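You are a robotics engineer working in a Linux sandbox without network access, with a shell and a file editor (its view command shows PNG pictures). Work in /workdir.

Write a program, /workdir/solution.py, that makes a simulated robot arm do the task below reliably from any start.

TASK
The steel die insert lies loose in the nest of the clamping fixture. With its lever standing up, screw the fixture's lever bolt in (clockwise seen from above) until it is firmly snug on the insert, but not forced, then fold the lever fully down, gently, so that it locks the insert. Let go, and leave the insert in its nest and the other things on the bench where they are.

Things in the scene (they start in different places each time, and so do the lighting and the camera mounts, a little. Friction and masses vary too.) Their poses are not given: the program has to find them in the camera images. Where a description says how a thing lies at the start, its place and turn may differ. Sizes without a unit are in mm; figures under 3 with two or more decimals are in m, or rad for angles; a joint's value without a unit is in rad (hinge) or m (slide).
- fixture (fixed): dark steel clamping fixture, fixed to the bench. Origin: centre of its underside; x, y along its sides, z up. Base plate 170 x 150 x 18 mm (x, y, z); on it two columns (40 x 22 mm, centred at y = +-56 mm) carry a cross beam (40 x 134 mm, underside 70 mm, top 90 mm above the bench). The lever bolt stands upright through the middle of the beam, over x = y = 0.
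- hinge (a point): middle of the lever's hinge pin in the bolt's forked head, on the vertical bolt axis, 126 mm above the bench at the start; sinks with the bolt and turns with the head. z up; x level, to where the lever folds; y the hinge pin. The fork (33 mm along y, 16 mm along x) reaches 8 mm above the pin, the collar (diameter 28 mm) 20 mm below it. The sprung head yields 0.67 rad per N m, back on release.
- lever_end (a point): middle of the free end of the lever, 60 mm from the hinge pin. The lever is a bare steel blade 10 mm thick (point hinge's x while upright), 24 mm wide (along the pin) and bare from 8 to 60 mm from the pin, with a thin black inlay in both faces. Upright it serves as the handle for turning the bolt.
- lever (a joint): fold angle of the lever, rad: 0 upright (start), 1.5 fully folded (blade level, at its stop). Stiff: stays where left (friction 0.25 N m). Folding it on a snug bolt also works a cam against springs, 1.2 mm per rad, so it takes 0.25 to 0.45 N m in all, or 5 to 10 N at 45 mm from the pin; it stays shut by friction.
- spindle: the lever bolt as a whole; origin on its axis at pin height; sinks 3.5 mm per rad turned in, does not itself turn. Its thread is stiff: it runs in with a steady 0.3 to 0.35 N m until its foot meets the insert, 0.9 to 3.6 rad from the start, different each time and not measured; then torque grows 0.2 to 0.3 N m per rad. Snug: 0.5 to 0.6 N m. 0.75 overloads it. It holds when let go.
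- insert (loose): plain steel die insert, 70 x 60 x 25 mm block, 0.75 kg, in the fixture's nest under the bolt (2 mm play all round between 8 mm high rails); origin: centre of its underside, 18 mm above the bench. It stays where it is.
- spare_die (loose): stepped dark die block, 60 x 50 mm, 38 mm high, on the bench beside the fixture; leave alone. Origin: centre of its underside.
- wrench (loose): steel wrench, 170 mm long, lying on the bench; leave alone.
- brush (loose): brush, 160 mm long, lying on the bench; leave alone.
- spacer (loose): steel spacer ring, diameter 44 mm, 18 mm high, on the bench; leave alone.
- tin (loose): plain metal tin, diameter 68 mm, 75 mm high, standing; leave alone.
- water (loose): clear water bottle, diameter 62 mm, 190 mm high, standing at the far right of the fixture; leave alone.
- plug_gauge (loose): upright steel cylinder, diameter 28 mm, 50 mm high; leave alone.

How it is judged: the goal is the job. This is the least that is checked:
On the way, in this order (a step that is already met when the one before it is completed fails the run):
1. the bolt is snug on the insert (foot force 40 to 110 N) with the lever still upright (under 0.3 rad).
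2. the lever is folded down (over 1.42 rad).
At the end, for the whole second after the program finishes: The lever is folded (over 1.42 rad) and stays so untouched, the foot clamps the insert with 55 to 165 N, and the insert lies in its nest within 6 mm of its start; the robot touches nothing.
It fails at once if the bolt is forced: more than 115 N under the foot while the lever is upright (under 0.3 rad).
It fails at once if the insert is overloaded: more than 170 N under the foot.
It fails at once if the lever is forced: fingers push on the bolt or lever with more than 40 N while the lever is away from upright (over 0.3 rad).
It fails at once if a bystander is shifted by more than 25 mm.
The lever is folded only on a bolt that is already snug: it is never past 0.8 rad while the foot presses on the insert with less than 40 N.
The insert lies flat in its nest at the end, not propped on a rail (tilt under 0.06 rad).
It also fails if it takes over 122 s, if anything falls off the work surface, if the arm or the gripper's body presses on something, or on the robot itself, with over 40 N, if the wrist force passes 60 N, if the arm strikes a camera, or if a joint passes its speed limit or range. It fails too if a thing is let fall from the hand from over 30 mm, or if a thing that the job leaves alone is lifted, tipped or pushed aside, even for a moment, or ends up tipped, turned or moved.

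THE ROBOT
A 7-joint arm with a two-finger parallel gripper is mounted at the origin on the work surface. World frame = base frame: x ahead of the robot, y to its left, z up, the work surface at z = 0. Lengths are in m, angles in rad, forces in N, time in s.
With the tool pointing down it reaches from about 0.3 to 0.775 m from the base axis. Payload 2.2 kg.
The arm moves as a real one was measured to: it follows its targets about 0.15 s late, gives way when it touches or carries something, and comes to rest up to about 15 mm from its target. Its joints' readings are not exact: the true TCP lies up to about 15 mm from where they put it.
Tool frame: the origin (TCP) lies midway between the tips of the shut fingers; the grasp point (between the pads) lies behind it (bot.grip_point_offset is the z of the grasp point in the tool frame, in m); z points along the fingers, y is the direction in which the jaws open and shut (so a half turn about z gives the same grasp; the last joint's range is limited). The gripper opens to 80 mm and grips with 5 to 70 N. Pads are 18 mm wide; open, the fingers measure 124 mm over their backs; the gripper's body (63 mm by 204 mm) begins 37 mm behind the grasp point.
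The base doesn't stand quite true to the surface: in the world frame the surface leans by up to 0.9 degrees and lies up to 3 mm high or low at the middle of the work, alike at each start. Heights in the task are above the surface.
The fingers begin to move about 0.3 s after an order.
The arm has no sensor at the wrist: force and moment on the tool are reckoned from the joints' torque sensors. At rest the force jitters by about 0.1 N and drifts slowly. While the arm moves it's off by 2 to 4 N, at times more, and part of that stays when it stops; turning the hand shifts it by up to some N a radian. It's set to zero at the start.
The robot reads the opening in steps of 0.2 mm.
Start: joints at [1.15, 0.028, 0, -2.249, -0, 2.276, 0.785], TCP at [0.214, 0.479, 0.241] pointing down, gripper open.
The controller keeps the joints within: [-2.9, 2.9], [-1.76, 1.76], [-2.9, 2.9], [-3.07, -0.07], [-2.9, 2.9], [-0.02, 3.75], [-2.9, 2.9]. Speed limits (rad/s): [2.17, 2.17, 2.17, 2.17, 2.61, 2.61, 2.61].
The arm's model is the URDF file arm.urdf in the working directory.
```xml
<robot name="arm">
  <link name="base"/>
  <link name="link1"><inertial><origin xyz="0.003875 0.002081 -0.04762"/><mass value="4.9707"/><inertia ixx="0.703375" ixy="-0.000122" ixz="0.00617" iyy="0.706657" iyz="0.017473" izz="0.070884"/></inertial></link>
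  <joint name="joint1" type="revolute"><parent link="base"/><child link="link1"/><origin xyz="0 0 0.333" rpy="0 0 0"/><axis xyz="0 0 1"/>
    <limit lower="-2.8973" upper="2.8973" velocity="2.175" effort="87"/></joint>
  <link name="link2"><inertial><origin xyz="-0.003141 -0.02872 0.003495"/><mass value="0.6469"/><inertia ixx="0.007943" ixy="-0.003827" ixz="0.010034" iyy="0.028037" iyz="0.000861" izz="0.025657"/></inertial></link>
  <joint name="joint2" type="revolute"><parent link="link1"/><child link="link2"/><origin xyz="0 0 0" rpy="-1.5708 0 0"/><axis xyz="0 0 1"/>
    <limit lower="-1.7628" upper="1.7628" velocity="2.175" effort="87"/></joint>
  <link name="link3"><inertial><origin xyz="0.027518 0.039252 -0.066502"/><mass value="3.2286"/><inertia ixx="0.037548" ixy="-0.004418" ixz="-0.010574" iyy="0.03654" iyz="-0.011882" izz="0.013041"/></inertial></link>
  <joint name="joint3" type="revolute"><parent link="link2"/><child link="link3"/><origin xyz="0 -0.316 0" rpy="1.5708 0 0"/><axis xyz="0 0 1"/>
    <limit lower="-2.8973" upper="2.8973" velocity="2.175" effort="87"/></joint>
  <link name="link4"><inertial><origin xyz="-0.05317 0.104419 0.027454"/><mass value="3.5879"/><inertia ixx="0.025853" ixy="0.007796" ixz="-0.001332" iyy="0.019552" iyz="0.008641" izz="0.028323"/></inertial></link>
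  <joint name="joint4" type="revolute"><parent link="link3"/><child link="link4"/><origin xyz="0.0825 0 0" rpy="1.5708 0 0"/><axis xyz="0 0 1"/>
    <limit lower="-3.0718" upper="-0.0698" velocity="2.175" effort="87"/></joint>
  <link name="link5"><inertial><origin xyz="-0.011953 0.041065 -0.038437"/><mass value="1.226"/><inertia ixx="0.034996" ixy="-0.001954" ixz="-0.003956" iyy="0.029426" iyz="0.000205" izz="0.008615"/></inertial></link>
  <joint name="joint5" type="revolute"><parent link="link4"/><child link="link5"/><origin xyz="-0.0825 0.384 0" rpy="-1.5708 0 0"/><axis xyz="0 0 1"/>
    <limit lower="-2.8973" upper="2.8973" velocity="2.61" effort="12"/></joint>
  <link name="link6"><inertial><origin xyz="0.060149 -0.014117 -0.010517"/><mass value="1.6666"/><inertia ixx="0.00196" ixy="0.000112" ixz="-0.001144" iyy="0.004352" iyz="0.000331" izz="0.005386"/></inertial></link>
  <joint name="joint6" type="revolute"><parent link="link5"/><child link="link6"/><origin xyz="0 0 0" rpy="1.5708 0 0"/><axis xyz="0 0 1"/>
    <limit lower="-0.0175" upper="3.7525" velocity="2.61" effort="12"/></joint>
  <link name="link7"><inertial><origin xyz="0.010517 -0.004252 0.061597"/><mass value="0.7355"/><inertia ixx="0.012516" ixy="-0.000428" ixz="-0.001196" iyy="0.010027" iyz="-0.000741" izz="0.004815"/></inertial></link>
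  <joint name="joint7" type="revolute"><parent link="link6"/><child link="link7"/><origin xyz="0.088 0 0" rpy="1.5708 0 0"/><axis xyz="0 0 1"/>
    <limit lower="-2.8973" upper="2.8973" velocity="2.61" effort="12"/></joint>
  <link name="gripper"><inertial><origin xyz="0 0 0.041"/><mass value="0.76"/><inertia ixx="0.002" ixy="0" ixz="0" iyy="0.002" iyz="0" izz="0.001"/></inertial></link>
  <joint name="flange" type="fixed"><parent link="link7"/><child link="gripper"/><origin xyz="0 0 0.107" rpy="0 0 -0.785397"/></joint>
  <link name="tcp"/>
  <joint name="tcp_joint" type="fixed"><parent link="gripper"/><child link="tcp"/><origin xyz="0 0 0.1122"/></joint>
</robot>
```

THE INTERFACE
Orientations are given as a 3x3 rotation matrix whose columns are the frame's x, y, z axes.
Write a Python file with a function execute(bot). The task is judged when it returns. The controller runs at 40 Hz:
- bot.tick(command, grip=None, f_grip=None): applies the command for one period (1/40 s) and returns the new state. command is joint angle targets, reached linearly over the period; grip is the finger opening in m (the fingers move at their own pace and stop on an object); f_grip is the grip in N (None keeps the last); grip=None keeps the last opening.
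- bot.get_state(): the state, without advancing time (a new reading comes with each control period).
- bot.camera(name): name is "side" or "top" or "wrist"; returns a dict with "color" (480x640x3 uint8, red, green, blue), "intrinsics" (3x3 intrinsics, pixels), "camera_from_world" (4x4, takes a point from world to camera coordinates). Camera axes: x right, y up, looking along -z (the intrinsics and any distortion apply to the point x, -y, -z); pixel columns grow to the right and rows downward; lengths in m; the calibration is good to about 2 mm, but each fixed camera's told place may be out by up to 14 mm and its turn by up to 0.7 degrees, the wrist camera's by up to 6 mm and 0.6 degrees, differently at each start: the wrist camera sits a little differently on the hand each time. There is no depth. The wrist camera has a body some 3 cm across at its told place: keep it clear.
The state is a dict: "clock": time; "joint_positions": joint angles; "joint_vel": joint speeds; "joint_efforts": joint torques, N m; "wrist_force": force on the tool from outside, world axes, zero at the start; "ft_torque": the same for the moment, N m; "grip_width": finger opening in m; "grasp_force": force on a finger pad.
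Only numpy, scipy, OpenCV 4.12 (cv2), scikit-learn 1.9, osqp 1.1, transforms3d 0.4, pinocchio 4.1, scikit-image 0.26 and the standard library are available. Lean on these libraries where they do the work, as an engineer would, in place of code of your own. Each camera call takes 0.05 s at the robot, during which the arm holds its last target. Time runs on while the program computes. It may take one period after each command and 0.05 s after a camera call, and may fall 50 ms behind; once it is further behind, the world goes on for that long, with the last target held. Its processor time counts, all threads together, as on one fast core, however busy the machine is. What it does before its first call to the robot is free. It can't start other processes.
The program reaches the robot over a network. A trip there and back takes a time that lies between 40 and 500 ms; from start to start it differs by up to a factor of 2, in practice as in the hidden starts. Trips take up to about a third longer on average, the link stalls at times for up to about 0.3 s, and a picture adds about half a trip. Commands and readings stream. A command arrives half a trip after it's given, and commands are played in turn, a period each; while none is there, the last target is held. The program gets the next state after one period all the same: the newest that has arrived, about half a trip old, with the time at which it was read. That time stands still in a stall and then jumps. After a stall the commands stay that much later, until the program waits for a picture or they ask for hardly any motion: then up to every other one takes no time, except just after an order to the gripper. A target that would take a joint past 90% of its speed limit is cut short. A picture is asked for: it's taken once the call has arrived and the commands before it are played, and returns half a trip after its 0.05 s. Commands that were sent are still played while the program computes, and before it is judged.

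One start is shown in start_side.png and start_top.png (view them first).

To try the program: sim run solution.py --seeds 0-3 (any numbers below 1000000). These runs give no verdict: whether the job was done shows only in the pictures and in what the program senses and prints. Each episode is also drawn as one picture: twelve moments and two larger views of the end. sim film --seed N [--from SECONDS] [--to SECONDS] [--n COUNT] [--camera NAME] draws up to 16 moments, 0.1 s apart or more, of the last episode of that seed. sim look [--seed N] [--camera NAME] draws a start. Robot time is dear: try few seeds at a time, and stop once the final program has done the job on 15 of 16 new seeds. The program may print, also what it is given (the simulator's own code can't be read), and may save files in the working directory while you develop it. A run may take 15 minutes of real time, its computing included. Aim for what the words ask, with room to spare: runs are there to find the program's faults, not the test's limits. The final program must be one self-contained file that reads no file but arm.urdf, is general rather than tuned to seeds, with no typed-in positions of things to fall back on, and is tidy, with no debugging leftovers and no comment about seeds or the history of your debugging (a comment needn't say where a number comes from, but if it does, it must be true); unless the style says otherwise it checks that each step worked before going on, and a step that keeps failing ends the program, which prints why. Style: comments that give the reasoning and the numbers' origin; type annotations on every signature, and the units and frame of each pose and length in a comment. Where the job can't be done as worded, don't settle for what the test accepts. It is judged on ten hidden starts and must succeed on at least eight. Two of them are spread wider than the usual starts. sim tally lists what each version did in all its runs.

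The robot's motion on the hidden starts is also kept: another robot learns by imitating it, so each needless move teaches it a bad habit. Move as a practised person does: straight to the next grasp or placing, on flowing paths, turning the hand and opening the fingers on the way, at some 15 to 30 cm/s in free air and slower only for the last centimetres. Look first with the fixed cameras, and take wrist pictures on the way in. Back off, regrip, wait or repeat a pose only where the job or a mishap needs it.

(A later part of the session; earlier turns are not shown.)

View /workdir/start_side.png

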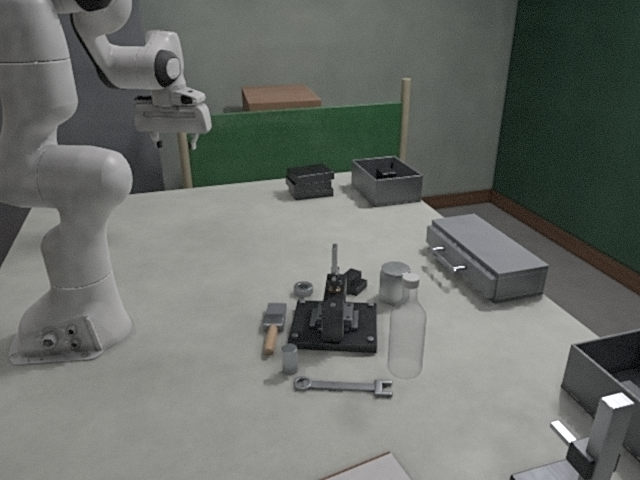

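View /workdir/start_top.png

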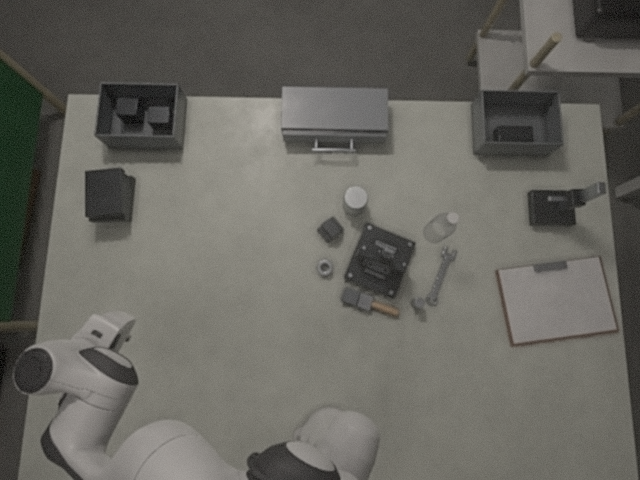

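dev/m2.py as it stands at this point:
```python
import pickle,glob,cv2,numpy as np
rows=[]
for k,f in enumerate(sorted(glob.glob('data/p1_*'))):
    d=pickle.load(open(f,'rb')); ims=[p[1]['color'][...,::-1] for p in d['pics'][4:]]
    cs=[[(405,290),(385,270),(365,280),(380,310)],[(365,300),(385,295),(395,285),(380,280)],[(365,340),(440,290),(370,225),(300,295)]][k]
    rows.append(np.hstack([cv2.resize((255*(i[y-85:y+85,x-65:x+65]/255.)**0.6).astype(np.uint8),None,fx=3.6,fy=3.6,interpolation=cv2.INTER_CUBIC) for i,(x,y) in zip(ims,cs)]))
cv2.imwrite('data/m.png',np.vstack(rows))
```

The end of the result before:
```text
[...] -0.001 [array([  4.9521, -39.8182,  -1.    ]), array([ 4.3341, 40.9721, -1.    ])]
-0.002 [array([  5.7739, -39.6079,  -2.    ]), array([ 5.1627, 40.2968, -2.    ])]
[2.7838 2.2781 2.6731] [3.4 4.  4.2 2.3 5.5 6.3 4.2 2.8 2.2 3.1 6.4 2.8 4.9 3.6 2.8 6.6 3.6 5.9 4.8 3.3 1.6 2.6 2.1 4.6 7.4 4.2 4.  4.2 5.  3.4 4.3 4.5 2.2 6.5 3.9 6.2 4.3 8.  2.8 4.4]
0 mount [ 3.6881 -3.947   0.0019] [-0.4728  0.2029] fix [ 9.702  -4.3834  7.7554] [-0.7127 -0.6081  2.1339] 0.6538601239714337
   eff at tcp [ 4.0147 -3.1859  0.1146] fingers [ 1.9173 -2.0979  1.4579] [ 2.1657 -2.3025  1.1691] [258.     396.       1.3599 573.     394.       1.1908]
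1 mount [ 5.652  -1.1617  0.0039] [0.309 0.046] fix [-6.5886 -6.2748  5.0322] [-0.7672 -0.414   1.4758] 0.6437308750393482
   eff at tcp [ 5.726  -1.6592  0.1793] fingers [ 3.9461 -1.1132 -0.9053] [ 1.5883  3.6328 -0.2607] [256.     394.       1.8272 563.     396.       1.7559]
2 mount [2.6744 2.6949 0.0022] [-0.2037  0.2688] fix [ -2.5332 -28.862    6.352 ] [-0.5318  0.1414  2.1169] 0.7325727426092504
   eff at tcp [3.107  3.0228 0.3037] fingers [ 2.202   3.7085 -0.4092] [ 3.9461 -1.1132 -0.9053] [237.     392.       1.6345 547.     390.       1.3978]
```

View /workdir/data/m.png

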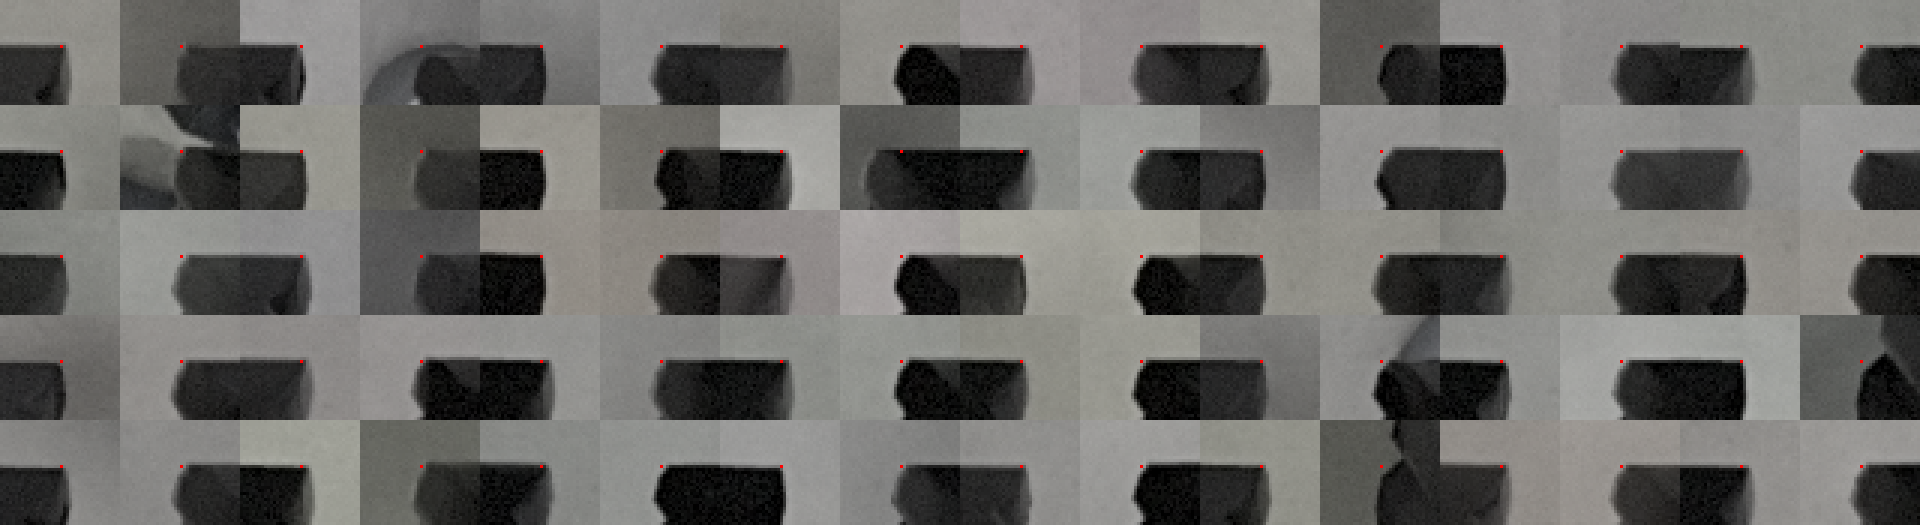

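```bash
cd /workdir; cat > solution.py <<'E'
"""Screw the fixture's lever bolt in until it is snug, then fold the lever down.

1. The top camera finds the fixture to a few centimetres. One wrist picture on the way in
   gives its pose relative to the fingertips to about a millimetre.
2. The hand grips the upright blade by its two narrow edges. That grip starts joint 7 near
   one end of its range, so one sweep nearly always does the whole turn.
3. The bolt's torque is read from how far joint 7 trails its target. The reckoned wrist moment
   drifts by up to 0.4 N m as the hand turns, four times the width of the snug window.
4. The hand lets the sprung head unwind and pushes the lever over with its shut fingertips.
   A push, unlike a pinch, needs no friction and adds no squeeze to the load on the lever.

Units are m, rad, s, N and N m; pixels are (column, row). "World" is the base frame as the
joint readings give it. A "transform" is a 4x4 matrix. A hand "pose" is a 6-vector in the world:
TCP x, y, z, the heading of the tool's x axis (not wrapped, so it keeps count of joint 7's
turns), and the x, y parts of the rotation vector that leans the hand from straight down.
"""
from collections.abc import Callable, Iterator
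from dataclasses import dataclass
from typing import Any

import cv2
import numpy as np
import pinocchio as pin
from scipy.ndimage import map_coordinates
from scipy.optimize import least_squares

Array = np.ndarray
Picture = dict[str, Array]
State = dict[str, Any]

# Fixture and lever. Lengths in m, in the fixture's frame, from the task unless noted.
PLATE_HALF = (0.085, 0.075)
PLATE_TOP = 0.018
PIN_HEIGHT = 0.126
BLADE_WIDTH = 0.024
BLADE_HALF_THICKNESS = 0.005
LEAD = 0.0035  # m of sinking per rad
HEAD_YIELD = 0.67  # rad per N m
FOLDED = 1.5  # rad
# Bright screw heads on plate and beam: x, y, z of the top face and radius, from wrist pictures.
SCREWS = np.array([[0.072, 0.060, 0.024, 0.0060], [0.072, -0.060, 0.024, 0.0060],
                   [-0.072, 0.060, 0.024, 0.0060], [-0.072, -0.060, 0.024, 0.0060],
                   [0.0, 0.056, 0.094, 0.0047], [0.0, -0.056, 0.094, 0.0047]])

# Torques on the bolt in N m, from the task.
RUNNING_TORQUE = 0.325  # middle of 0.3 to 0.35
SNUG_TORQUE = 0.55  # middle of 0.5 to 0.6
SNUG_LEAST = 0.51
SNUG_MOST = 0.68  # short of the 0.75 that overloads the bolt
TORQUE_SLOPE = 0.21  # per rad of the hand: 0.25 per rad of the bolt, in series with the head
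LONGEST_TURN = 5.8  # rad of the hand; the task's figures add up to 5.3 at worst

# The arm's servo acts as a spring on each joint plus a spring on the tool. These values
# reproduce joint 7's logged effort from its lag to about 0.01 N m.
PERIOD = 1 / 40  # s
JOINT_STIFFNESS = np.diag([40.0, 30.0, 50.0, 25.0, 35.0, 25.0, 10.0])  # N m per rad
TOOL_STIFFNESS = np.diag([750.0, 750.0, 750.0, 15.0, 15.0, 15.0])  # N per m, N m per rad
WRIST_STIFFNESS = 25.0  # N m per rad at joint 7: both springs together
WRIST_DRAG_AT_REST = 0.588  # N m left in that spring after a clockwise turn in free air
WRIST_DRAG_TURNING = 3.62  # N m in it while turning at TURN_SPEED in free air
CLOCK_STEP = 1 / 120  # s; the logged delays of the link come in whole steps of this
WRIST_LIMIT = 2.84  # rad; joint 7's range is 2.9

# Hand. The corners are the inner tip corners of the open black pads, on the camera's side,
# in the tool frame (m), calibrated from wrist pictures taken while turning the hand.
PAD_CORNERS = np.array([[0.006, -0.0406, -0.0005], [0.006, 0.0406, -0.0005]])
TIP_HALF_WIDTH = 0.008  # m, along the tool's x
CLEAR_OPENING = 0.044  # m; 10 mm to spare on each side of the blade
TURN_GRIP = 70.0  # N; the most there is, as the pads hold only the blade's 10 mm edges
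LIGHT_GRIP = 10.0  # N

# Motion.
LOOK_HEIGHT = 0.23  # m, TCP above the bench: 44 mm over the lever, with all screws in view
GRASP_HEIGHT = 0.040  # m, TCP above the pin: the 18 mm pads end just under the lever's end
PUSH_RADIUS = 0.048  # m from the pin; 12 mm short of the lever's end
STANDOFF = 0.022  # m, TCP behind the bolt axis, where the fingers can shut clear of the blade
FOLD_FORCE = 7.0  # N; middle of what folding takes
SEAT_FORCE = 16.0  # N; over the 10 N folding may take plus joint friction, far under 40 N
TRAVEL_SPEED = 0.28  # m/s
TURN_SPEED = 1.0  # rad/s; slow enough to stop in time despite the link's delay


class StepFailed(Exception):
    """A step could not be done; the message says why."""


# ---------------------------------------------------------------------------- motion

def progress(duration: float, ramp: float) -> Array:
    """Share of a path done after each period: cruise between sine-shaped ramps (times in s)."""
    t = (np.arange(int(np.ceil(duration / PERIOD))) + 0.5) * PERIOD
    speed = np.sin(np.pi / 2 * np.clip(np.minimum(t, t[-1] + t[0] - t) / ramp, 0, 1)) ** 2
    return np.cumsum(speed) / speed.sum()


def curve(points: list[Array], duration: float, ramp: float) -> Array:
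    """Poses, one per period, along the Bezier curve with these control poses (times in s)."""
    share = progress(duration, ramp)[:, None]
    while len(points) > 1:
        points = [a + share * (b - a) for a, b in zip(points, points[1:])]
    return points[0]


def turned(pose: Array, angle: float) -> Array:
    """The pose with the hand turned clockwise, seen from above, by the angle (rad)."""
    return pose - [0, 0, 0, angle, 0, 0]


class Arm:
    """Streams hand poses to the robot and keeps its newest state."""

    def __init__(self, bot: Any) -> None:
        self.model = pin.buildModelFromUrdf("arm.urdf")
        self.data = self.model.createData()
        self.tcp = self.model.getFrameId("tcp")
        self.bot = bot
        self.state: State = bot.get_state()
        self.joints = np.array(self.state["joint_positions"])  # rad, for the commanded pose
        hand = self.hand()
        self.pose = np.r_[hand[:3, 3], np.arctan2(hand[1, 0], hand[0, 0]), 0.0, 0.0]

    def forward(self, joints: Array) -> Array:
        """World-from-tool transform at these joint angles."""
        pin.framesForwardKinematics(self.model, self.data, joints)
        return self.data.oMf[self.tcp].homogeneous.copy()

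    def hand(self) -> Array:
        """World-from-tool transform as last read."""
        return self.forward(self.state["joint_positions"])

    def jacobian(self, joints: Array) -> Array:
        """Jacobian of the TCP, in world axes."""
        return pin.computeFrameJacobian(self.model, self.data, joints, self.tcp,
                                        pin.LOCAL_WORLD_ALIGNED)

    def stiffness(self) -> Array:
        """The servo's 7x7 stiffness (N m per rad) at the commanded pose."""
        jacobian = self.jacobian(self.joints)
        return JOINT_STIFFNESS + jacobian.T @ TOOL_STIFFNESS @ jacobian

    def solve(self, pose: Array, joints: Array) -> Array:
        """Joint angles for a pose close to that of the given ones; joint 3 keeps the elbow up."""
        rotation = pin.exp3(np.r_[pose[4:], 0.0]) @ pin.rpy.rpyToMatrix(np.pi, 0.0, pose[3])
        joints, free = joints.copy(), [0, 1, 3, 4, 5, 6]
        for _ in range(20):
            hand = self.forward(joints)
            error = np.r_[pose[:3] - hand[:3, 3], pin.log3(rotation @ hand[:3, :3].T)]
            if np.abs(error).max() < 1e-6:
                return joints
            joints[free] += np.linalg.solve(self.jacobian(joints)[:, free], error)
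        raise StepFailed(f"the point {pose[:3].round(3)} is out of reach")

    def wrist_angle(self, pose: Array) -> float:
        """Joint 7 (rad) at a pose; with the tool down it takes up the heading less the bearing."""
        bearing = np.arctan2(pose[1], pose[0]) - np.arctan2(self.pose[1], self.pose[0])
        return float(self.joints[6] + bearing - (pose[3] - self.pose[3]))

    def step(self, pose: Array, push: Array | None = None, grip: float | None = None,
             f_grip: float | None = None) -> None:
        """Command a pose for one period, leaning into the servo's spring by push (N, world)."""
        self.pose, self.joints = pose, self.solve(pose, self.joints)
        target = self.joints
        if push is not None:
            target = target + np.linalg.solve(self.stiffness(), self.jacobian(target)[:3].T @ push)
        self.state = self.bot.tick(target, grip=grip, f_grip=f_grip)

    def follow(self, poses: Array, grip: float | None = None, f_grip: float | None = None,
               early: float = np.inf) -> None:
        """Run through poses; order the opening (m) and grip (N) early s before their end."""
        for index, pose in enumerate(poses):
            due = (len(poses) - 1 - index) * PERIOD <= early
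            self.step(pose, grip=grip if due else None, f_grip=f_grip if due else None)

    def hold(self, timeout: float, until: Callable[[State], bool] | None = None,
             push: Array | None = None) -> bool:
        """Keep the pose until the state passes the test or the timeout (s) is over."""
        for _ in range(round(timeout / PERIOD)):
            if until is not None and until(self.state):
                return True
            self.step(self.pose, push)
        return False

    def look(self, camera: str) -> Picture:
        """Take a picture and bring the state up to date with it."""
        picture = self.bot.camera(camera)
        self.state = self.bot.get_state()
        return picture

    def wrist_spring(self) -> float:
        """Torque (N m, clockwise) in joint 7's spring between the newest target and reading."""
        return float(self.stiffness()[6] @ (self.joints - self.state["joint_positions"]))


# ---------------------------------------------------------------------------- vision

def project(intrinsics: Array, camera_from: Array, points: Array) -> Array:
    """Pixels of points (..., 3; m), given the transform from their frame to the camera's."""
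    rays = (points @ camera_from[:3, :3].T + camera_from[:3, 3]) * [1, -1, -1] @ intrinsics.T
    return rays[..., :2] / rays[..., 2:]


def transform(motion: Array) -> Array:
    """Transform from a shift (m) followed by a rotation vector (rad)."""
    return pin.SE3(pin.exp3(motion[3:]), motion[:3]).homogeneous


def grey(picture: Picture) -> Array:
    """The picture's brightness, 0 to 255."""
    return cv2.cvtColor(picture["color"], cv2.COLOR_RGB2GRAY).astype(np.float32)


def log_grey(picture: Picture) -> Array:
    """Log brightness, in which contrast does not depend on the light; the 15 tames dark noise."""
    return np.log(grey(picture) + 15)


def find_plate(picture: Picture) -> Array:
    """Rough world-from-fixture transform: the dark 170 x 150 mm outline in the top picture."""
    cell = 0.004  # m, of a map of the plane of the plate's top
    x, y = np.meshgrid(np.arange(0.1, 0.9, cell), np.arange(-0.7, 0.7, cell), indexing="ij")
    pixels = project(picture["intrinsics"], picture["camera_from_world"],
                     np.dstack([x, y, np.full_like(x, PLATE_TOP)])).astype(np.float32)
    plan = cv2.remap(log_grey(picture), pixels, None, cv2.INTER_LINEAR,
                     borderMode=cv2.BORDER_REPLICATE)
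    reachable = (np.hypot(x, y) > 0.3) & (np.hypot(x, y) < 0.775) & (x > 0.2)
    dx, dy = (np.indices((63, 63)) - 31) * cell

    def match(heading: float) -> tuple[float, float, float, float]:
        """Best contrast across the outline at this heading, its world x, y, and the heading."""
        outside = np.maximum(np.abs(dx * np.cos(heading) + dy * np.sin(heading)) - PLATE_HALF[0],
                             np.abs(dy * np.cos(heading) - dx * np.sin(heading)) - PLATE_HALF[1])
        band = outside * np.exp(-(outside / 0.006) ** 2)
        kernel = sum(sign * side / side.sum() for sign in (1, -1)
                     for side in [np.maximum(sign * band, 0)])
        score = np.where(reachable, cv2.filter2D(plan, -1, kernel), 0)
        best = score.argmax()
        return score.flat[best], x.flat[best], y.flat[best], heading

    coarse = max(map(match, np.arange(-np.pi / 2, np.pi / 2, 0.1)))[3]
    contrast, plate_x, plate_y, heading = max(map(match, coarse + np.arange(-2, 3) * 0.025))
    if contrast < 0.25:  # the plate scores 0.4 or more
        raise StepFailed("the fixture is not to be seen in the top picture")
    # The plate looks the same after a half turn: take the x axis that leads away from the robot.
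    bearing = np.arctan2(plate_y, plate_x)
    heading -= np.pi * np.round((heading - bearing) / np.pi)
    return transform(np.array([plate_x, plate_y, 0, 0, 0, heading]))


def true_camera(picture: Picture, hand: Array) -> Array:
    """Camera-from-world transform of the wrist picture, shifted to fit the open fingertips.

    The told mount is up to 6 mm out. Whatever is then located through the shifted camera is
    right relative to the fingers, whatever the errors of mount and joint readings.
    """
    image, intrinsics, told = grey(picture), picture["intrinsics"], picture["camera_from_world"]
    corners = PAD_CORNERS @ hand[:3, :3].T + hand[:3, 3]
    # Contrast across the top edge and the inner edge of the right pad, corner in the middle.
    top, inner = np.zeros((2, 49, 49), np.float32)
    top[21:24, 27:45], top[25:28, 27:45] = 1 / 54, -1 / 54
    inner[25:37, 19:23], inner[25:37, 24:28] = 1 / 48, -1 / 48
    search = 35  # px; 6 mm and 0.6 degrees come to about 30
    seen = []
    for expected, mirror in zip(project(intrinsics, told, corners).round(), (-1, 1)):
        patch = cv2.getRectSubPix(image, (2 * (search + 24) + 1,) * 2, tuple(expected))
        a, b = (cv2.matchTemplate(patch, edge[:, ::mirror].copy(), cv2.TM_CCORR)
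                for edge in (top, inner))
        seen.append(expected + cv2.minMaxLoc(np.minimum(a, b) + (a + b) / 2)[3] - search)

    def shifted(shift: Array) -> Array:
        """The told transform with the camera moved by the shift (m, world)."""
        return told @ transform(np.r_[-shift, 0, 0, 0])

    fit = least_squares(lambda s: (project(intrinsics, shifted(s), corners) - seen).ravel(),
                        np.zeros(3))
    if np.linalg.norm(fit.x) > 0.011 or np.abs(fit.fun).max() > 6:
        print("The fingertips are not clear in the picture; using the camera's told place.")
        return told
    return shifted(fit.x)


def disc_contrast(image: Array, radius: float) -> Array:
    """How much brighter each spot is than the brightest part of a ring round a disc (px) there."""
    reach = round(1.45 * radius)
    ring = np.zeros((2 * reach + 1,) * 2, np.uint8)
    for angle in np.arange(12) * np.pi / 6:
        ring[round(reach * (1 + np.sin(angle))), round(reach * (1 + np.cos(angle)))] = 1
    return (cv2.GaussianBlur(image, (0, 0), 0.4 * radius)
            - cv2.dilate(cv2.GaussianBlur(image, (0, 0), 1.5), ring))


def disc_centre(image: Array, centre: Array, radius: float) -> Array:
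    """Centre (px) of the circle through the rim of a bright disc near the given one."""
    angles = np.arange(24) * np.pi / 12
    spokes = np.c_[np.cos(angles), np.sin(angles)]
    radii = np.arange(0.5 * radius, 1.5 * radius, 0.25)
    for _ in range(2):
        samples = centre + spokes[:, None] * radii[:, None]
        profiles = map_coordinates(image, [samples[..., 1], samples[..., 0]], order=1)
        rim = centre + spokes * radii[np.gradient(profiles, axis=1).argmin(axis=1), None]
        centre = least_squares(lambda c: np.linalg.norm(rim - c[:2], axis=1) - c[2],
                               [*centre, radius], loss="cauchy", f_scale=0.5, xtol=1e-4).x[:2]
    return centre


def fit_fixture(picture: Picture, hand: Array, rough: Array) -> Array | None:
    """World-from-fixture transform from the screw heads in a wrist picture; None if unsure."""
    image, intrinsics, screws = log_grey(picture), picture["intrinsics"], SCREWS[:, :3]
    camera = true_camera(picture, hand) @ rough  # camera from the rough fixture frame
    radii = intrinsics[0, 0] * SCREWS[:, 3] / -(screws @ camera[2, :3] + camera[2, 3])  # px
    contrasts = [disc_contrast(image, radius) for radius in radii]

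    # Vote on shift and turn. The top camera and the joint readings may be 45 mm out together.
    level = np.arange(-0.052, 0.053, 0.004)
    shifts = np.stack(np.meshgrid(level, level, [-0.012, 0, 0.012]), axis=-1).reshape(-1, 1, 3)
    guesses = np.vstack([project(intrinsics, camera,
                                 screws @ pin.rpy.rpyToMatrix(0.0, 0.0, turn).T + shifts)
                         for turn in np.arange(-3, 4) * 0.04])
    votes = sum(map_coordinates(cv2.dilate(np.clip(contrast, 0, 0.3), np.ones((9, 9))),
                                guesses[:, index, ::-1].T, order=0)
                for index, contrast in enumerate(contrasts))

    smooth, found = cv2.GaussianBlur(image, (0, 0), 0.8), {}
    for index, guess in enumerate(guesses[votes.argmax()]):
        _, peak, _, place = cv2.minMaxLoc(cv2.getRectSubPix(contrasts[index], (29, 29), tuple(guess)))
        if peak > 0.1:  # a screw in view scores about 0.3 or more
            found[index] = disc_centre(smooth, guess + place - 14, radii[index])

    # The lever may hide one screw. Five still leave four equations over to check the fit.
    while len(found) >= 5:
        points, pixels = screws[list(found)], np.array(list(found.values()))
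        fit = least_squares(
            lambda m: (project(intrinsics, camera @ transform(m), points) - pixels).ravel(),
            np.zeros(6), loss="soft_l1", x_scale=0.01)
        misses = np.linalg.norm(fit.fun.reshape(-1, 2), axis=1)
        if misses.max() < 1.5 and np.linalg.norm(fit.x[3:5]) < 0.07:
            return rough @ transform(fit.x)
        del found[list(found)[misses.argmax()]]
    return None


# ---------------------------------------------------------------------------- the job

@dataclass
class Bolt:
    """What is known of the lever bolt."""

    fixture: Array  # world-from-fixture transform
    turn: float = 0.0  # rad, screwed in so far

    def hinge(self) -> Array:
        """World-from-hinge transform with the head relaxed.

        At the start the pin lies along the beam and the lever folds along the fixture's x.
        """
        return self.fixture @ transform(
            np.array([0, 0, PIN_HEIGHT - LEAD * self.turn, 0, 0, -self.turn]))

    def pose(self, ahead: float, up: float, heading: float) -> Array:
        """Hand pose in line with the bolt, the TCP at hinge x = ahead and z = up (m).

        The jaws open along the pin; of the headings that do so, the nearest to the given one.
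        """
        hinge = self.hinge()
        own = np.arctan2(hinge[1, 0], hinge[0, 0])
        return np.r_[(hinge @ [ahead, 0, up, 1])[:3],
                     own + np.pi * np.round((heading - own) / np.pi), -hinge[1, 2], hinge[0, 2]]


def approach(arm: Arm) -> Bolt:
    """Find the fixture, fly to above the lever with the hand wound back, and look closely."""
    rough = find_plate(arm.look("top"))
    above = Bolt(rough).pose(0, LOOK_HEIGHT - PIN_HEIGHT, arm.pose[3])
    # Start as far anticlockwise as joint 7 allows; up to 0.1 rad of skew the head will follow.
    half_turns = np.floor((arm.wrist_angle(above) + WRIST_LIMIT + 0.1) / np.pi)
    above = within_wrist_range(arm, turned(above, -np.pi * half_turns))
    swing = abs(arm.wrist_angle(above) - arm.joints[6])
    duration = max(np.linalg.norm(above[:3] - arm.pose[:3]) / TRAVEL_SPEED, swing / 1.9) + 0.6
    # A slight arch keeps the fingers well over the 190 mm bottle.
    arm.follow(curve([arm.pose, (arm.pose + above) / 2 + [0, 0, 0.05, 0, 0, 0], above],
                     duration, 0.6))
    # Should the lever or a glint hide screws, a shifted view shows them.
    for shift in ([0, 0, 0], [-0.03, 0, 0.04], [0, 0.03, 0.07]):
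        if any(shift):
            arm.follow(curve([arm.pose, above + np.r_[shift, 0, 0, 0]], 0.7, 0.35))
        arm.hold(0.15)  # the arm's lag
        picture = arm.look("wrist")
        fixture = fit_fixture(picture, arm.hand(), rough)
        if fixture is not None:
            return Bolt(fixture)
    raise StepFailed("the fixture's screw heads were not found in three wrist pictures")


def within_wrist_range(arm: Arm, pose: Array) -> Array:
    """The pose, turned clockwise as far as it takes to bring joint 7 into its range."""
    return turned(pose, max(0.0, -WRIST_LIMIT - arm.wrist_angle(pose)))


def holds_blade(state: State) -> bool:
    """Whether the fingers are shut on the blade's two edges."""
    return abs(state["grip_width"] - BLADE_WIDTH) < 0.003 and state["grasp_force"] > 20


def grasp(arm: Arm, bolt: Bolt) -> None:
    """Come down over the upright blade and grip it."""
    goal = within_wrist_range(arm, bolt.pose(0, GRASP_HEIGHT, arm.pose[3]))
    over = np.r_[goal[:2], arm.pose[2], goal[3:]]
    # The hand is over the blade before the fingertips are down to its end.
    path = curve([arm.pose, over, (over + goal) / 2, goal], 1.1, 0.5)
    arm.follow(path[:-4], grip=CLEAR_OPENING)
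    shut_on_blade(arm, path[-4:])


def shut_on_blade(arm: Arm, poses: Array) -> None:
    """Grip the blade, ordering it during these last poses as the fingers start 0.3 s late."""
    for _ in range(2):
        arm.follow(poses, grip=0.0, f_grip=TURN_GRIP)
        if arm.hold(2.0, holds_blade):
            return
        width, poses = arm.state["grip_width"], poses[-1:]
        arm.follow(poses, grip=CLEAR_OPENING)
        arm.hold(1.0)
    raise StepFailed(f"the fingers did not get the blade: they stopped at {width * 1000:.0f} mm")


def sweep(arm: Arm, torque: float) -> None:
    """Turn clockwise from a load of torque (N m) until snug is due, or joint 7's range ends.

    While turning, the newest target is ahead of the one being played by an unknown number of
    clock steps. At a steady speed each step adds the same amount to the spring's seeming
    torque, so the load is known but for a multiple of that amount. As the load changes only
    slowly, the right multiple is the one that continues the readings so far.
    """
    quantum = WRIST_STIFFNESS * TURN_SPEED * CLOCK_STEP  # N m
    ramp = TURN_SPEED * PERIOD * np.sin(np.linspace(0, np.pi / 2, 12)[1:-1]) ** 2  # rad per period
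    start = arm.joints[6]

    def snug_at(angle: float, load: float) -> float:
        """Joint 7's target (rad) for snug, should the load (N m) rise from this angle on."""
        return min(angle + (SNUG_TORQUE - load) / TORQUE_SLOPE, WRIST_LIMIT)

    def advance(angle: float) -> None:
        """Turn by the angle (rad) in one period, sinking with the thread."""
        arm.step(turned(arm.pose, angle) - [0, 0, LEAD * angle, 0, 0, 0])

    readings = [max(torque, RUNNING_TORQUE)] * 3
    wound = start + HEAD_YIELD * (readings[0] - torque)  # here the bolt begins to move
    goal = snug_at(wound, readings[0])
    if torque == 0:
        goal = min(goal + 0.9, WRIST_LIMIT) if False else goal
    if goal - start < 2.5 * ramp.sum():
        for angle in np.diff(progress(0.5, 0.25), prepend=0) * (goal - start):
            advance(angle)
        return
    for angle in ramp:
        advance(angle)
    while arm.joints[6] + TURN_SPEED * PERIOD + ramp.sum() < goal:
        advance(TURN_SPEED * PERIOD)
        angle, speed = arm.state["joint_positions"][6], arm.state["joint_vel"][6]
        # Stalls of the link upset the speed. Without readings the goal stays put, which is safe.
        if angle > wound + 0.05 and abs(speed - TURN_SPEED) < 0.02:
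            lowest = np.median(readings[-3:]) - quantum / 3
            readings.append(lowest + (arm.wrist_spring() - WRIST_DRAG_TURNING - lowest) % quantum)
            goal = snug_at(angle + REST_LAG, np.median(readings[-3:]))
    for angle in ramp[::-1]:
        advance(angle)


REST_LAG = (WRIST_DRAG_AT_REST + SNUG_TORQUE) / WRIST_STIFFNESS


def torque_at_rest(arm: Arm) -> float:
    """Wait for joint 7 to stop after a clockwise turn and read the load on it (N m)."""
    # A stall of the link also stops the joint, but then far short of its target.
    if not arm.hold(3.0, lambda state: abs(state["joint_vel"][6]) < 0.01
                    and arm.wrist_spring() < WRIST_DRAG_AT_REST + 1.0):
        raise StepFailed("the bolt is jammed: the hand does not follow its target")
    return arm.wrist_spring() - WRIST_DRAG_AT_REST


def let_go(arm: Arm, bolt: Bolt) -> None:
    """Turn back until the head has unwound, so that it does not snap, and open the fingers."""
    arm.follow(curve([arm.pose, bolt.pose(0, GRASP_HEIGHT, arm.pose[3])], 0.6, 0.3),
               grip=CLEAR_OPENING, early=0.2)
    if not arm.hold(2.0, lambda state: state["grip_width"] > BLADE_WIDTH + 0.003):
        raise StepFailed("the fingers did not open")


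def tighten(arm: Arm, bolt: Bolt) -> None:
    """Screw the gripped bolt in until it is snug, and let go of it."""
    relaxed = bolt.pose(0, GRASP_HEIGHT, arm.pose[3])[3]  # hand's heading at no turn, no load
    torque = 0.0
    for _ in range(10):
        sweep(arm, torque)
        torque = torque_at_rest(arm)
        if not holds_blade(arm.state):
            raise StepFailed("the blade slipped in the fingers")
        heading = arm.pose[3] + (WRIST_DRAG_AT_REST + torque) / WRIST_STIFFNESS
        bolt.turn = relaxed - heading - HEAD_YIELD * torque
        print(f"Bolt turned in {bolt.turn:.2f} rad, torque {torque:.3f} N m.")
        if torque > SNUG_MOST:
            raise StepFailed("the bolt is tighter than snug, so the lever is not to be folded")
        if torque >= SNUG_LEAST:
            let_go(arm, bolt)
            return
        if relaxed - heading > LONGEST_TURN:
            break
        if arm.joints[6] > WRIST_LIMIT - 0.05:
            # Out of range. The blade is the same after a half turn, and the open fingers clear it.
            let_go(arm, bolt)
            path = curve([arm.pose, turned(arm.pose, -np.pi)], 2.1, 0.4)
            arm.follow(path[:-4])
            shut_on_blade(arm, path[-4:])
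            relaxed, torque = relaxed + np.pi, 0.0
    raise StepFailed("the bolt does not come snug")


def lever_angle(arm: Arm, bolt: Bolt, side: int) -> float:
    """Fold angle (rad) towards side * hinge x of a lever that touches the fingertips' edge."""
    ahead, _, up, _ = np.linalg.solve(bolt.hinge(), arm.hand()[:, 3])
    edge = side * ahead + TIP_HALF_WIDTH
    return float(np.arctan2(edge, up) + np.arcsin(BLADE_HALF_THICKNESS / np.hypot(edge, up)))


def fold_stroke(arm: Arm, bolt: Bolt, side: int, force: float) -> Iterator[tuple[Array, Array]]:
    """Poses and pushes (N, world) that take the fingertips' edge round the pin with the blade."""
    first = (TIP_HALF_WIDTH + BLADE_HALF_THICKNESS - STANDOFF) / PUSH_RADIUS  # rad, short of it
    for angle in first + (FOLDED - first) * progress(2.2, 0.5):
        sin, cos = np.sin(angle), np.cos(angle)
        ahead = PUSH_RADIUS * sin - BLADE_HALF_THICKNESS * cos - TIP_HALF_WIDTH
        up = PUSH_RADIUS * cos + BLADE_HALF_THICKNESS * sin
        push = np.interp(angle, [first, 0.1, 1.2, FOLDED], [0, FOLD_FORCE, FOLD_FORCE, force])
        yield (bolt.pose(side * ahead, up, arm.pose[3]),
               bolt.hinge()[:3, :3] @ [side * cos, 0, -sin] * push)


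def push_over(arm: Arm, bolt: Bolt, side: int) -> bool:
    """From astride the blade, fold it towards side * hinge x. False if it will not go that way."""
    behind = next(fold_stroke(arm, bolt, side, SEAT_FORCE))[0]
    arm.follow(curve([arm.pose, behind], 0.5, 0.25), grip=0.0, f_grip=LIGHT_GRIP, early=0.05)
    if not arm.hold(2.0, lambda state: state["grip_width"] < BLADE_WIDTH - 0.003):
        raise StepFailed("the fingers did not shut behind the lever")
    unloaded = np.array(arm.state["wrist_force"])
    for pose, push in fold_stroke(arm, bolt, side, SEAT_FORCE):
        arm.step(pose, push)
        load, angle = np.linalg.norm(arm.state["wrist_force"] - unloaded), lever_angle(arm, bolt, side)
        if load > 15 and angle < 0.15:  # against the stop that holds the lever upright
            arm.follow(curve([arm.pose, behind], 0.5, 0.25))
            return False
        if load > 28:
            raise StepFailed(f"the lever is stuck at {angle:.2f} rad")
    arm.hold(0.9, push=push)
    print(f"Lever at {lever_angle(arm, bolt, side):.3f} rad, load {np.linalg.norm(arm.state['wrist_force'] - unloaded):.1f}")
    return True


def fold(arm: Arm, bolt: Bolt) -> None:
    """Fold the lever. The head looks the same from both sides, so touch has the last word."""
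    if push_over(arm, bolt, 1):
        return
    print("The lever does not fold that way; going round to its other face.")
    arm.follow(arm.pose[None], grip=CLEAR_OPENING)
    if not arm.hold(2.0, lambda state: state["grip_width"] > BLADE_WIDTH + 0.008):
        raise StepFailed("the fingers did not open")
    if not push_over(arm, bolt, -1):
        raise StepFailed("the lever folds neither way")


def withdraw(arm: Arm) -> None:
    """Lift the hand clear."""
    arm.follow(curve([arm.pose, arm.pose + [0, 0, 0.08, 0, 0, 0]], 0.8, 0.4))


def execute(bot: Any) -> None:
    """Do the job, or stop and say why not."""
    arm = Arm(bot)
    try:
        bolt = approach(arm)
        grasp(arm, bolt)
        tighten(arm, bolt)
        fold(arm, bolt)
        withdraw(arm)
    except StepFailed as reason:
        print(f"Stopped: {reason}.")
E
cat > dev/logrun.py <<'E'
import pickle,time,sys,types,numpy as np
S=types.ModuleType('S');sys.modules['S']=S
exec(compile(open('solution.py').read(),'solution.py','exec'),S.__dict__)
class B:
    def __init__(s,b): s.b=b;s.log=[];s.pics=[];s.ev=[]
    def get_state(s): return s.b.get_state()
    def camera(s,n):
        c=s.b.camera(n);s.pics.append((n,c,s.b.get_state()));return c
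    def tick(s,q,grip=None,f_grip=None):
        st=s.b.tick(q,grip=grip,f_grip=f_grip);s.log.append((np.array(q),st));return st
def execute(bot):
    b=B(bot);keep={}
    for n in ['grasp','sweep','torque_at_rest','let_go','push_over','withdraw']:
        def w(f,n=n):
            def g(*a):
                b.ev.append((n,len(b.log)))
                for x in a:
                    if isinstance(x,S.Bolt): keep['bolt']=x
                return f(*a)
            return g
        setattr(S,n,w(getattr(S,n)))
    try: S.execute(b); b.b.camera('top'); b.camera('wrist')
    finally:
        bo=keep.get('bolt');fn='data/r_%d.pkl'%(time.time()*1000);print(fn)
        pickle.dump(dict(log=b.log,pics=b.pics,ev=b.ev,fix=bo and bo.fixture,turn=bo and bo.turn),open(fn,'wb'))
E
mkdir -p data/t; for s in $(seq 0 59); do p=$(sim look --seed $s --camera top | awk '{print $2}'); cp $p data/t/$s.png; done
cat > dev/tv.py <<'E'
import sys;sys.path.insert(0,'.')
import solution as S,pickle,glob,cv2,numpy as np,time
np.set_printoptions(precision=4,suppress=True,linewidth=200)
class Fake:
    def get_state(s): return {'joint_positions':np.array([1.15,0.028,0,-2.249,0,2.276,.785])}
arm=S.Arm(Fake())
for f in sorted(glob.glob('data/p1_*')):
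    d=pickle.load(open(f,'rb'));t=time.process_time();r=S.find_plate(d['pics'][0][1]);print(r[:2,3],np.arctan2(r[1,0],r[0,0]),time.process_time()-t)
    for n,c,s in d['pics'][3:5]:
        t=time.process_time();F=S.fit_fixture(c,arm.forward(s['joint_positions']),r);print('  ',None if F is None else ((F@[0,0,.17,1])[:3],F[:3,2],np.arctan2(F[1,0],F[0,0])),time.process_time()-t)
top=d['pics'][0][1];ims=[];o=[]
for i in range(60):
    im=cv2.imread(f'data/t/{i}.png');p=dict(top,color=im[...,::-1].copy());r=S.find_plate(p)
    uv=S.project(p['intrinsics'],p['camera_from_world']@r,np.array([[.085,.075,.018],[-.085,.075,.018],[-.085,-.075,.018],[.085,-.075,.018]]))
    c=uv.mean(0).astype(int);im=cv2.resize(im[c[1]-50:c[1]+50,c[0]-50:c[0]+50],None,fx=2,fy=2);u=((uv-c+50.25)*2).astype(np.int32)
    cv2.polylines(im,[u],False,(0,0,255));ims.append(im);o.append([*r[:2,3],np.arctan2(r[1,0],r[0,0]),np.arctan2(r[1,0],r[0,0])-np.arctan2(r[1,3],r[0,3])])
cv2.imwrite('data/m.png',np.vstack([np.hstack(ims[i*10:i*10+10]) for i in range(6)]));print(np.min(o,0),np.max(o,0),np.array(o)[:,3].round(2))
E
python dev/tv.py
```

View /workdir/data/m.png

```text
[ 0.524 -0.048] -0.5707963267948957 0.137690447
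   (array([ 0.5193, -0.0527,  0.1782]), array([0.0061, 0.0148, 0.9999]), np.float64(-0.5357152266378407)) 0.04705660200000006
   (array([ 0.5199, -0.052 ,  0.1777]), array([0.0045, 0.0132, 0.9999]), np.float64(-0.5344840833325009)) 0.03951274799999993
[0.592 0.14 ] -0.07079632679489523 0.12869329799999996
   (array([0.5851, 0.1353, 0.1779]), array([-0.0128,  0.0148,  0.9998]), np.float64(-0.04825784967323646)) 0.03723370300000006
   (array([0.5846, 0.1362, 0.1776]), array([-0.0114,  0.0134,  0.9998]), np.float64(-0.0463408681957642)) 0.0384276830000001
[0.424 0.18 ] 0.8042036732051056 0.12615884499999996
   (array([0.4423, 0.1593, 0.1786]), array([-0.0056,  0.0133,  0.9999]), np.float64(0.8305863316262725)) 0.03680947000000012
   (array([0.4418, 0.1607, 0.1784]), array([-0.0053,  0.011 ,  0.9999]), np.float64(0.832142495726073)) 0.04125626900000001
[ 0.404  -0.212  -0.9458 -0.8294] [0.616  0.284  0.8042 0.7044] [-0.55  0.4  -0.39  0.3  -0.53 -0.18  0.2  -0.31  0.03  0.43 -0.03 -0.73 -0.78 -0.71 -0.26 -0.72 -0.12 -0.43 -0.41 -0.45 -0.32 -0.78 -0.11 -0.83 -0.02 -0.22 -0.08  0.28 -0.28  0.09  0.38  0.59  0.17
 -0.1   0.3   0.68  0.06 -0.02 -0.02 -0.16 -0.53 -0.14  0.19  0.14  0.7   0.63  0.24 -0.77 -0.12 -0.15  0.16 -0.08 -0.2  -0.2   0.24 -0.23  0.31 -0.45 -0.64 -0.57]
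```

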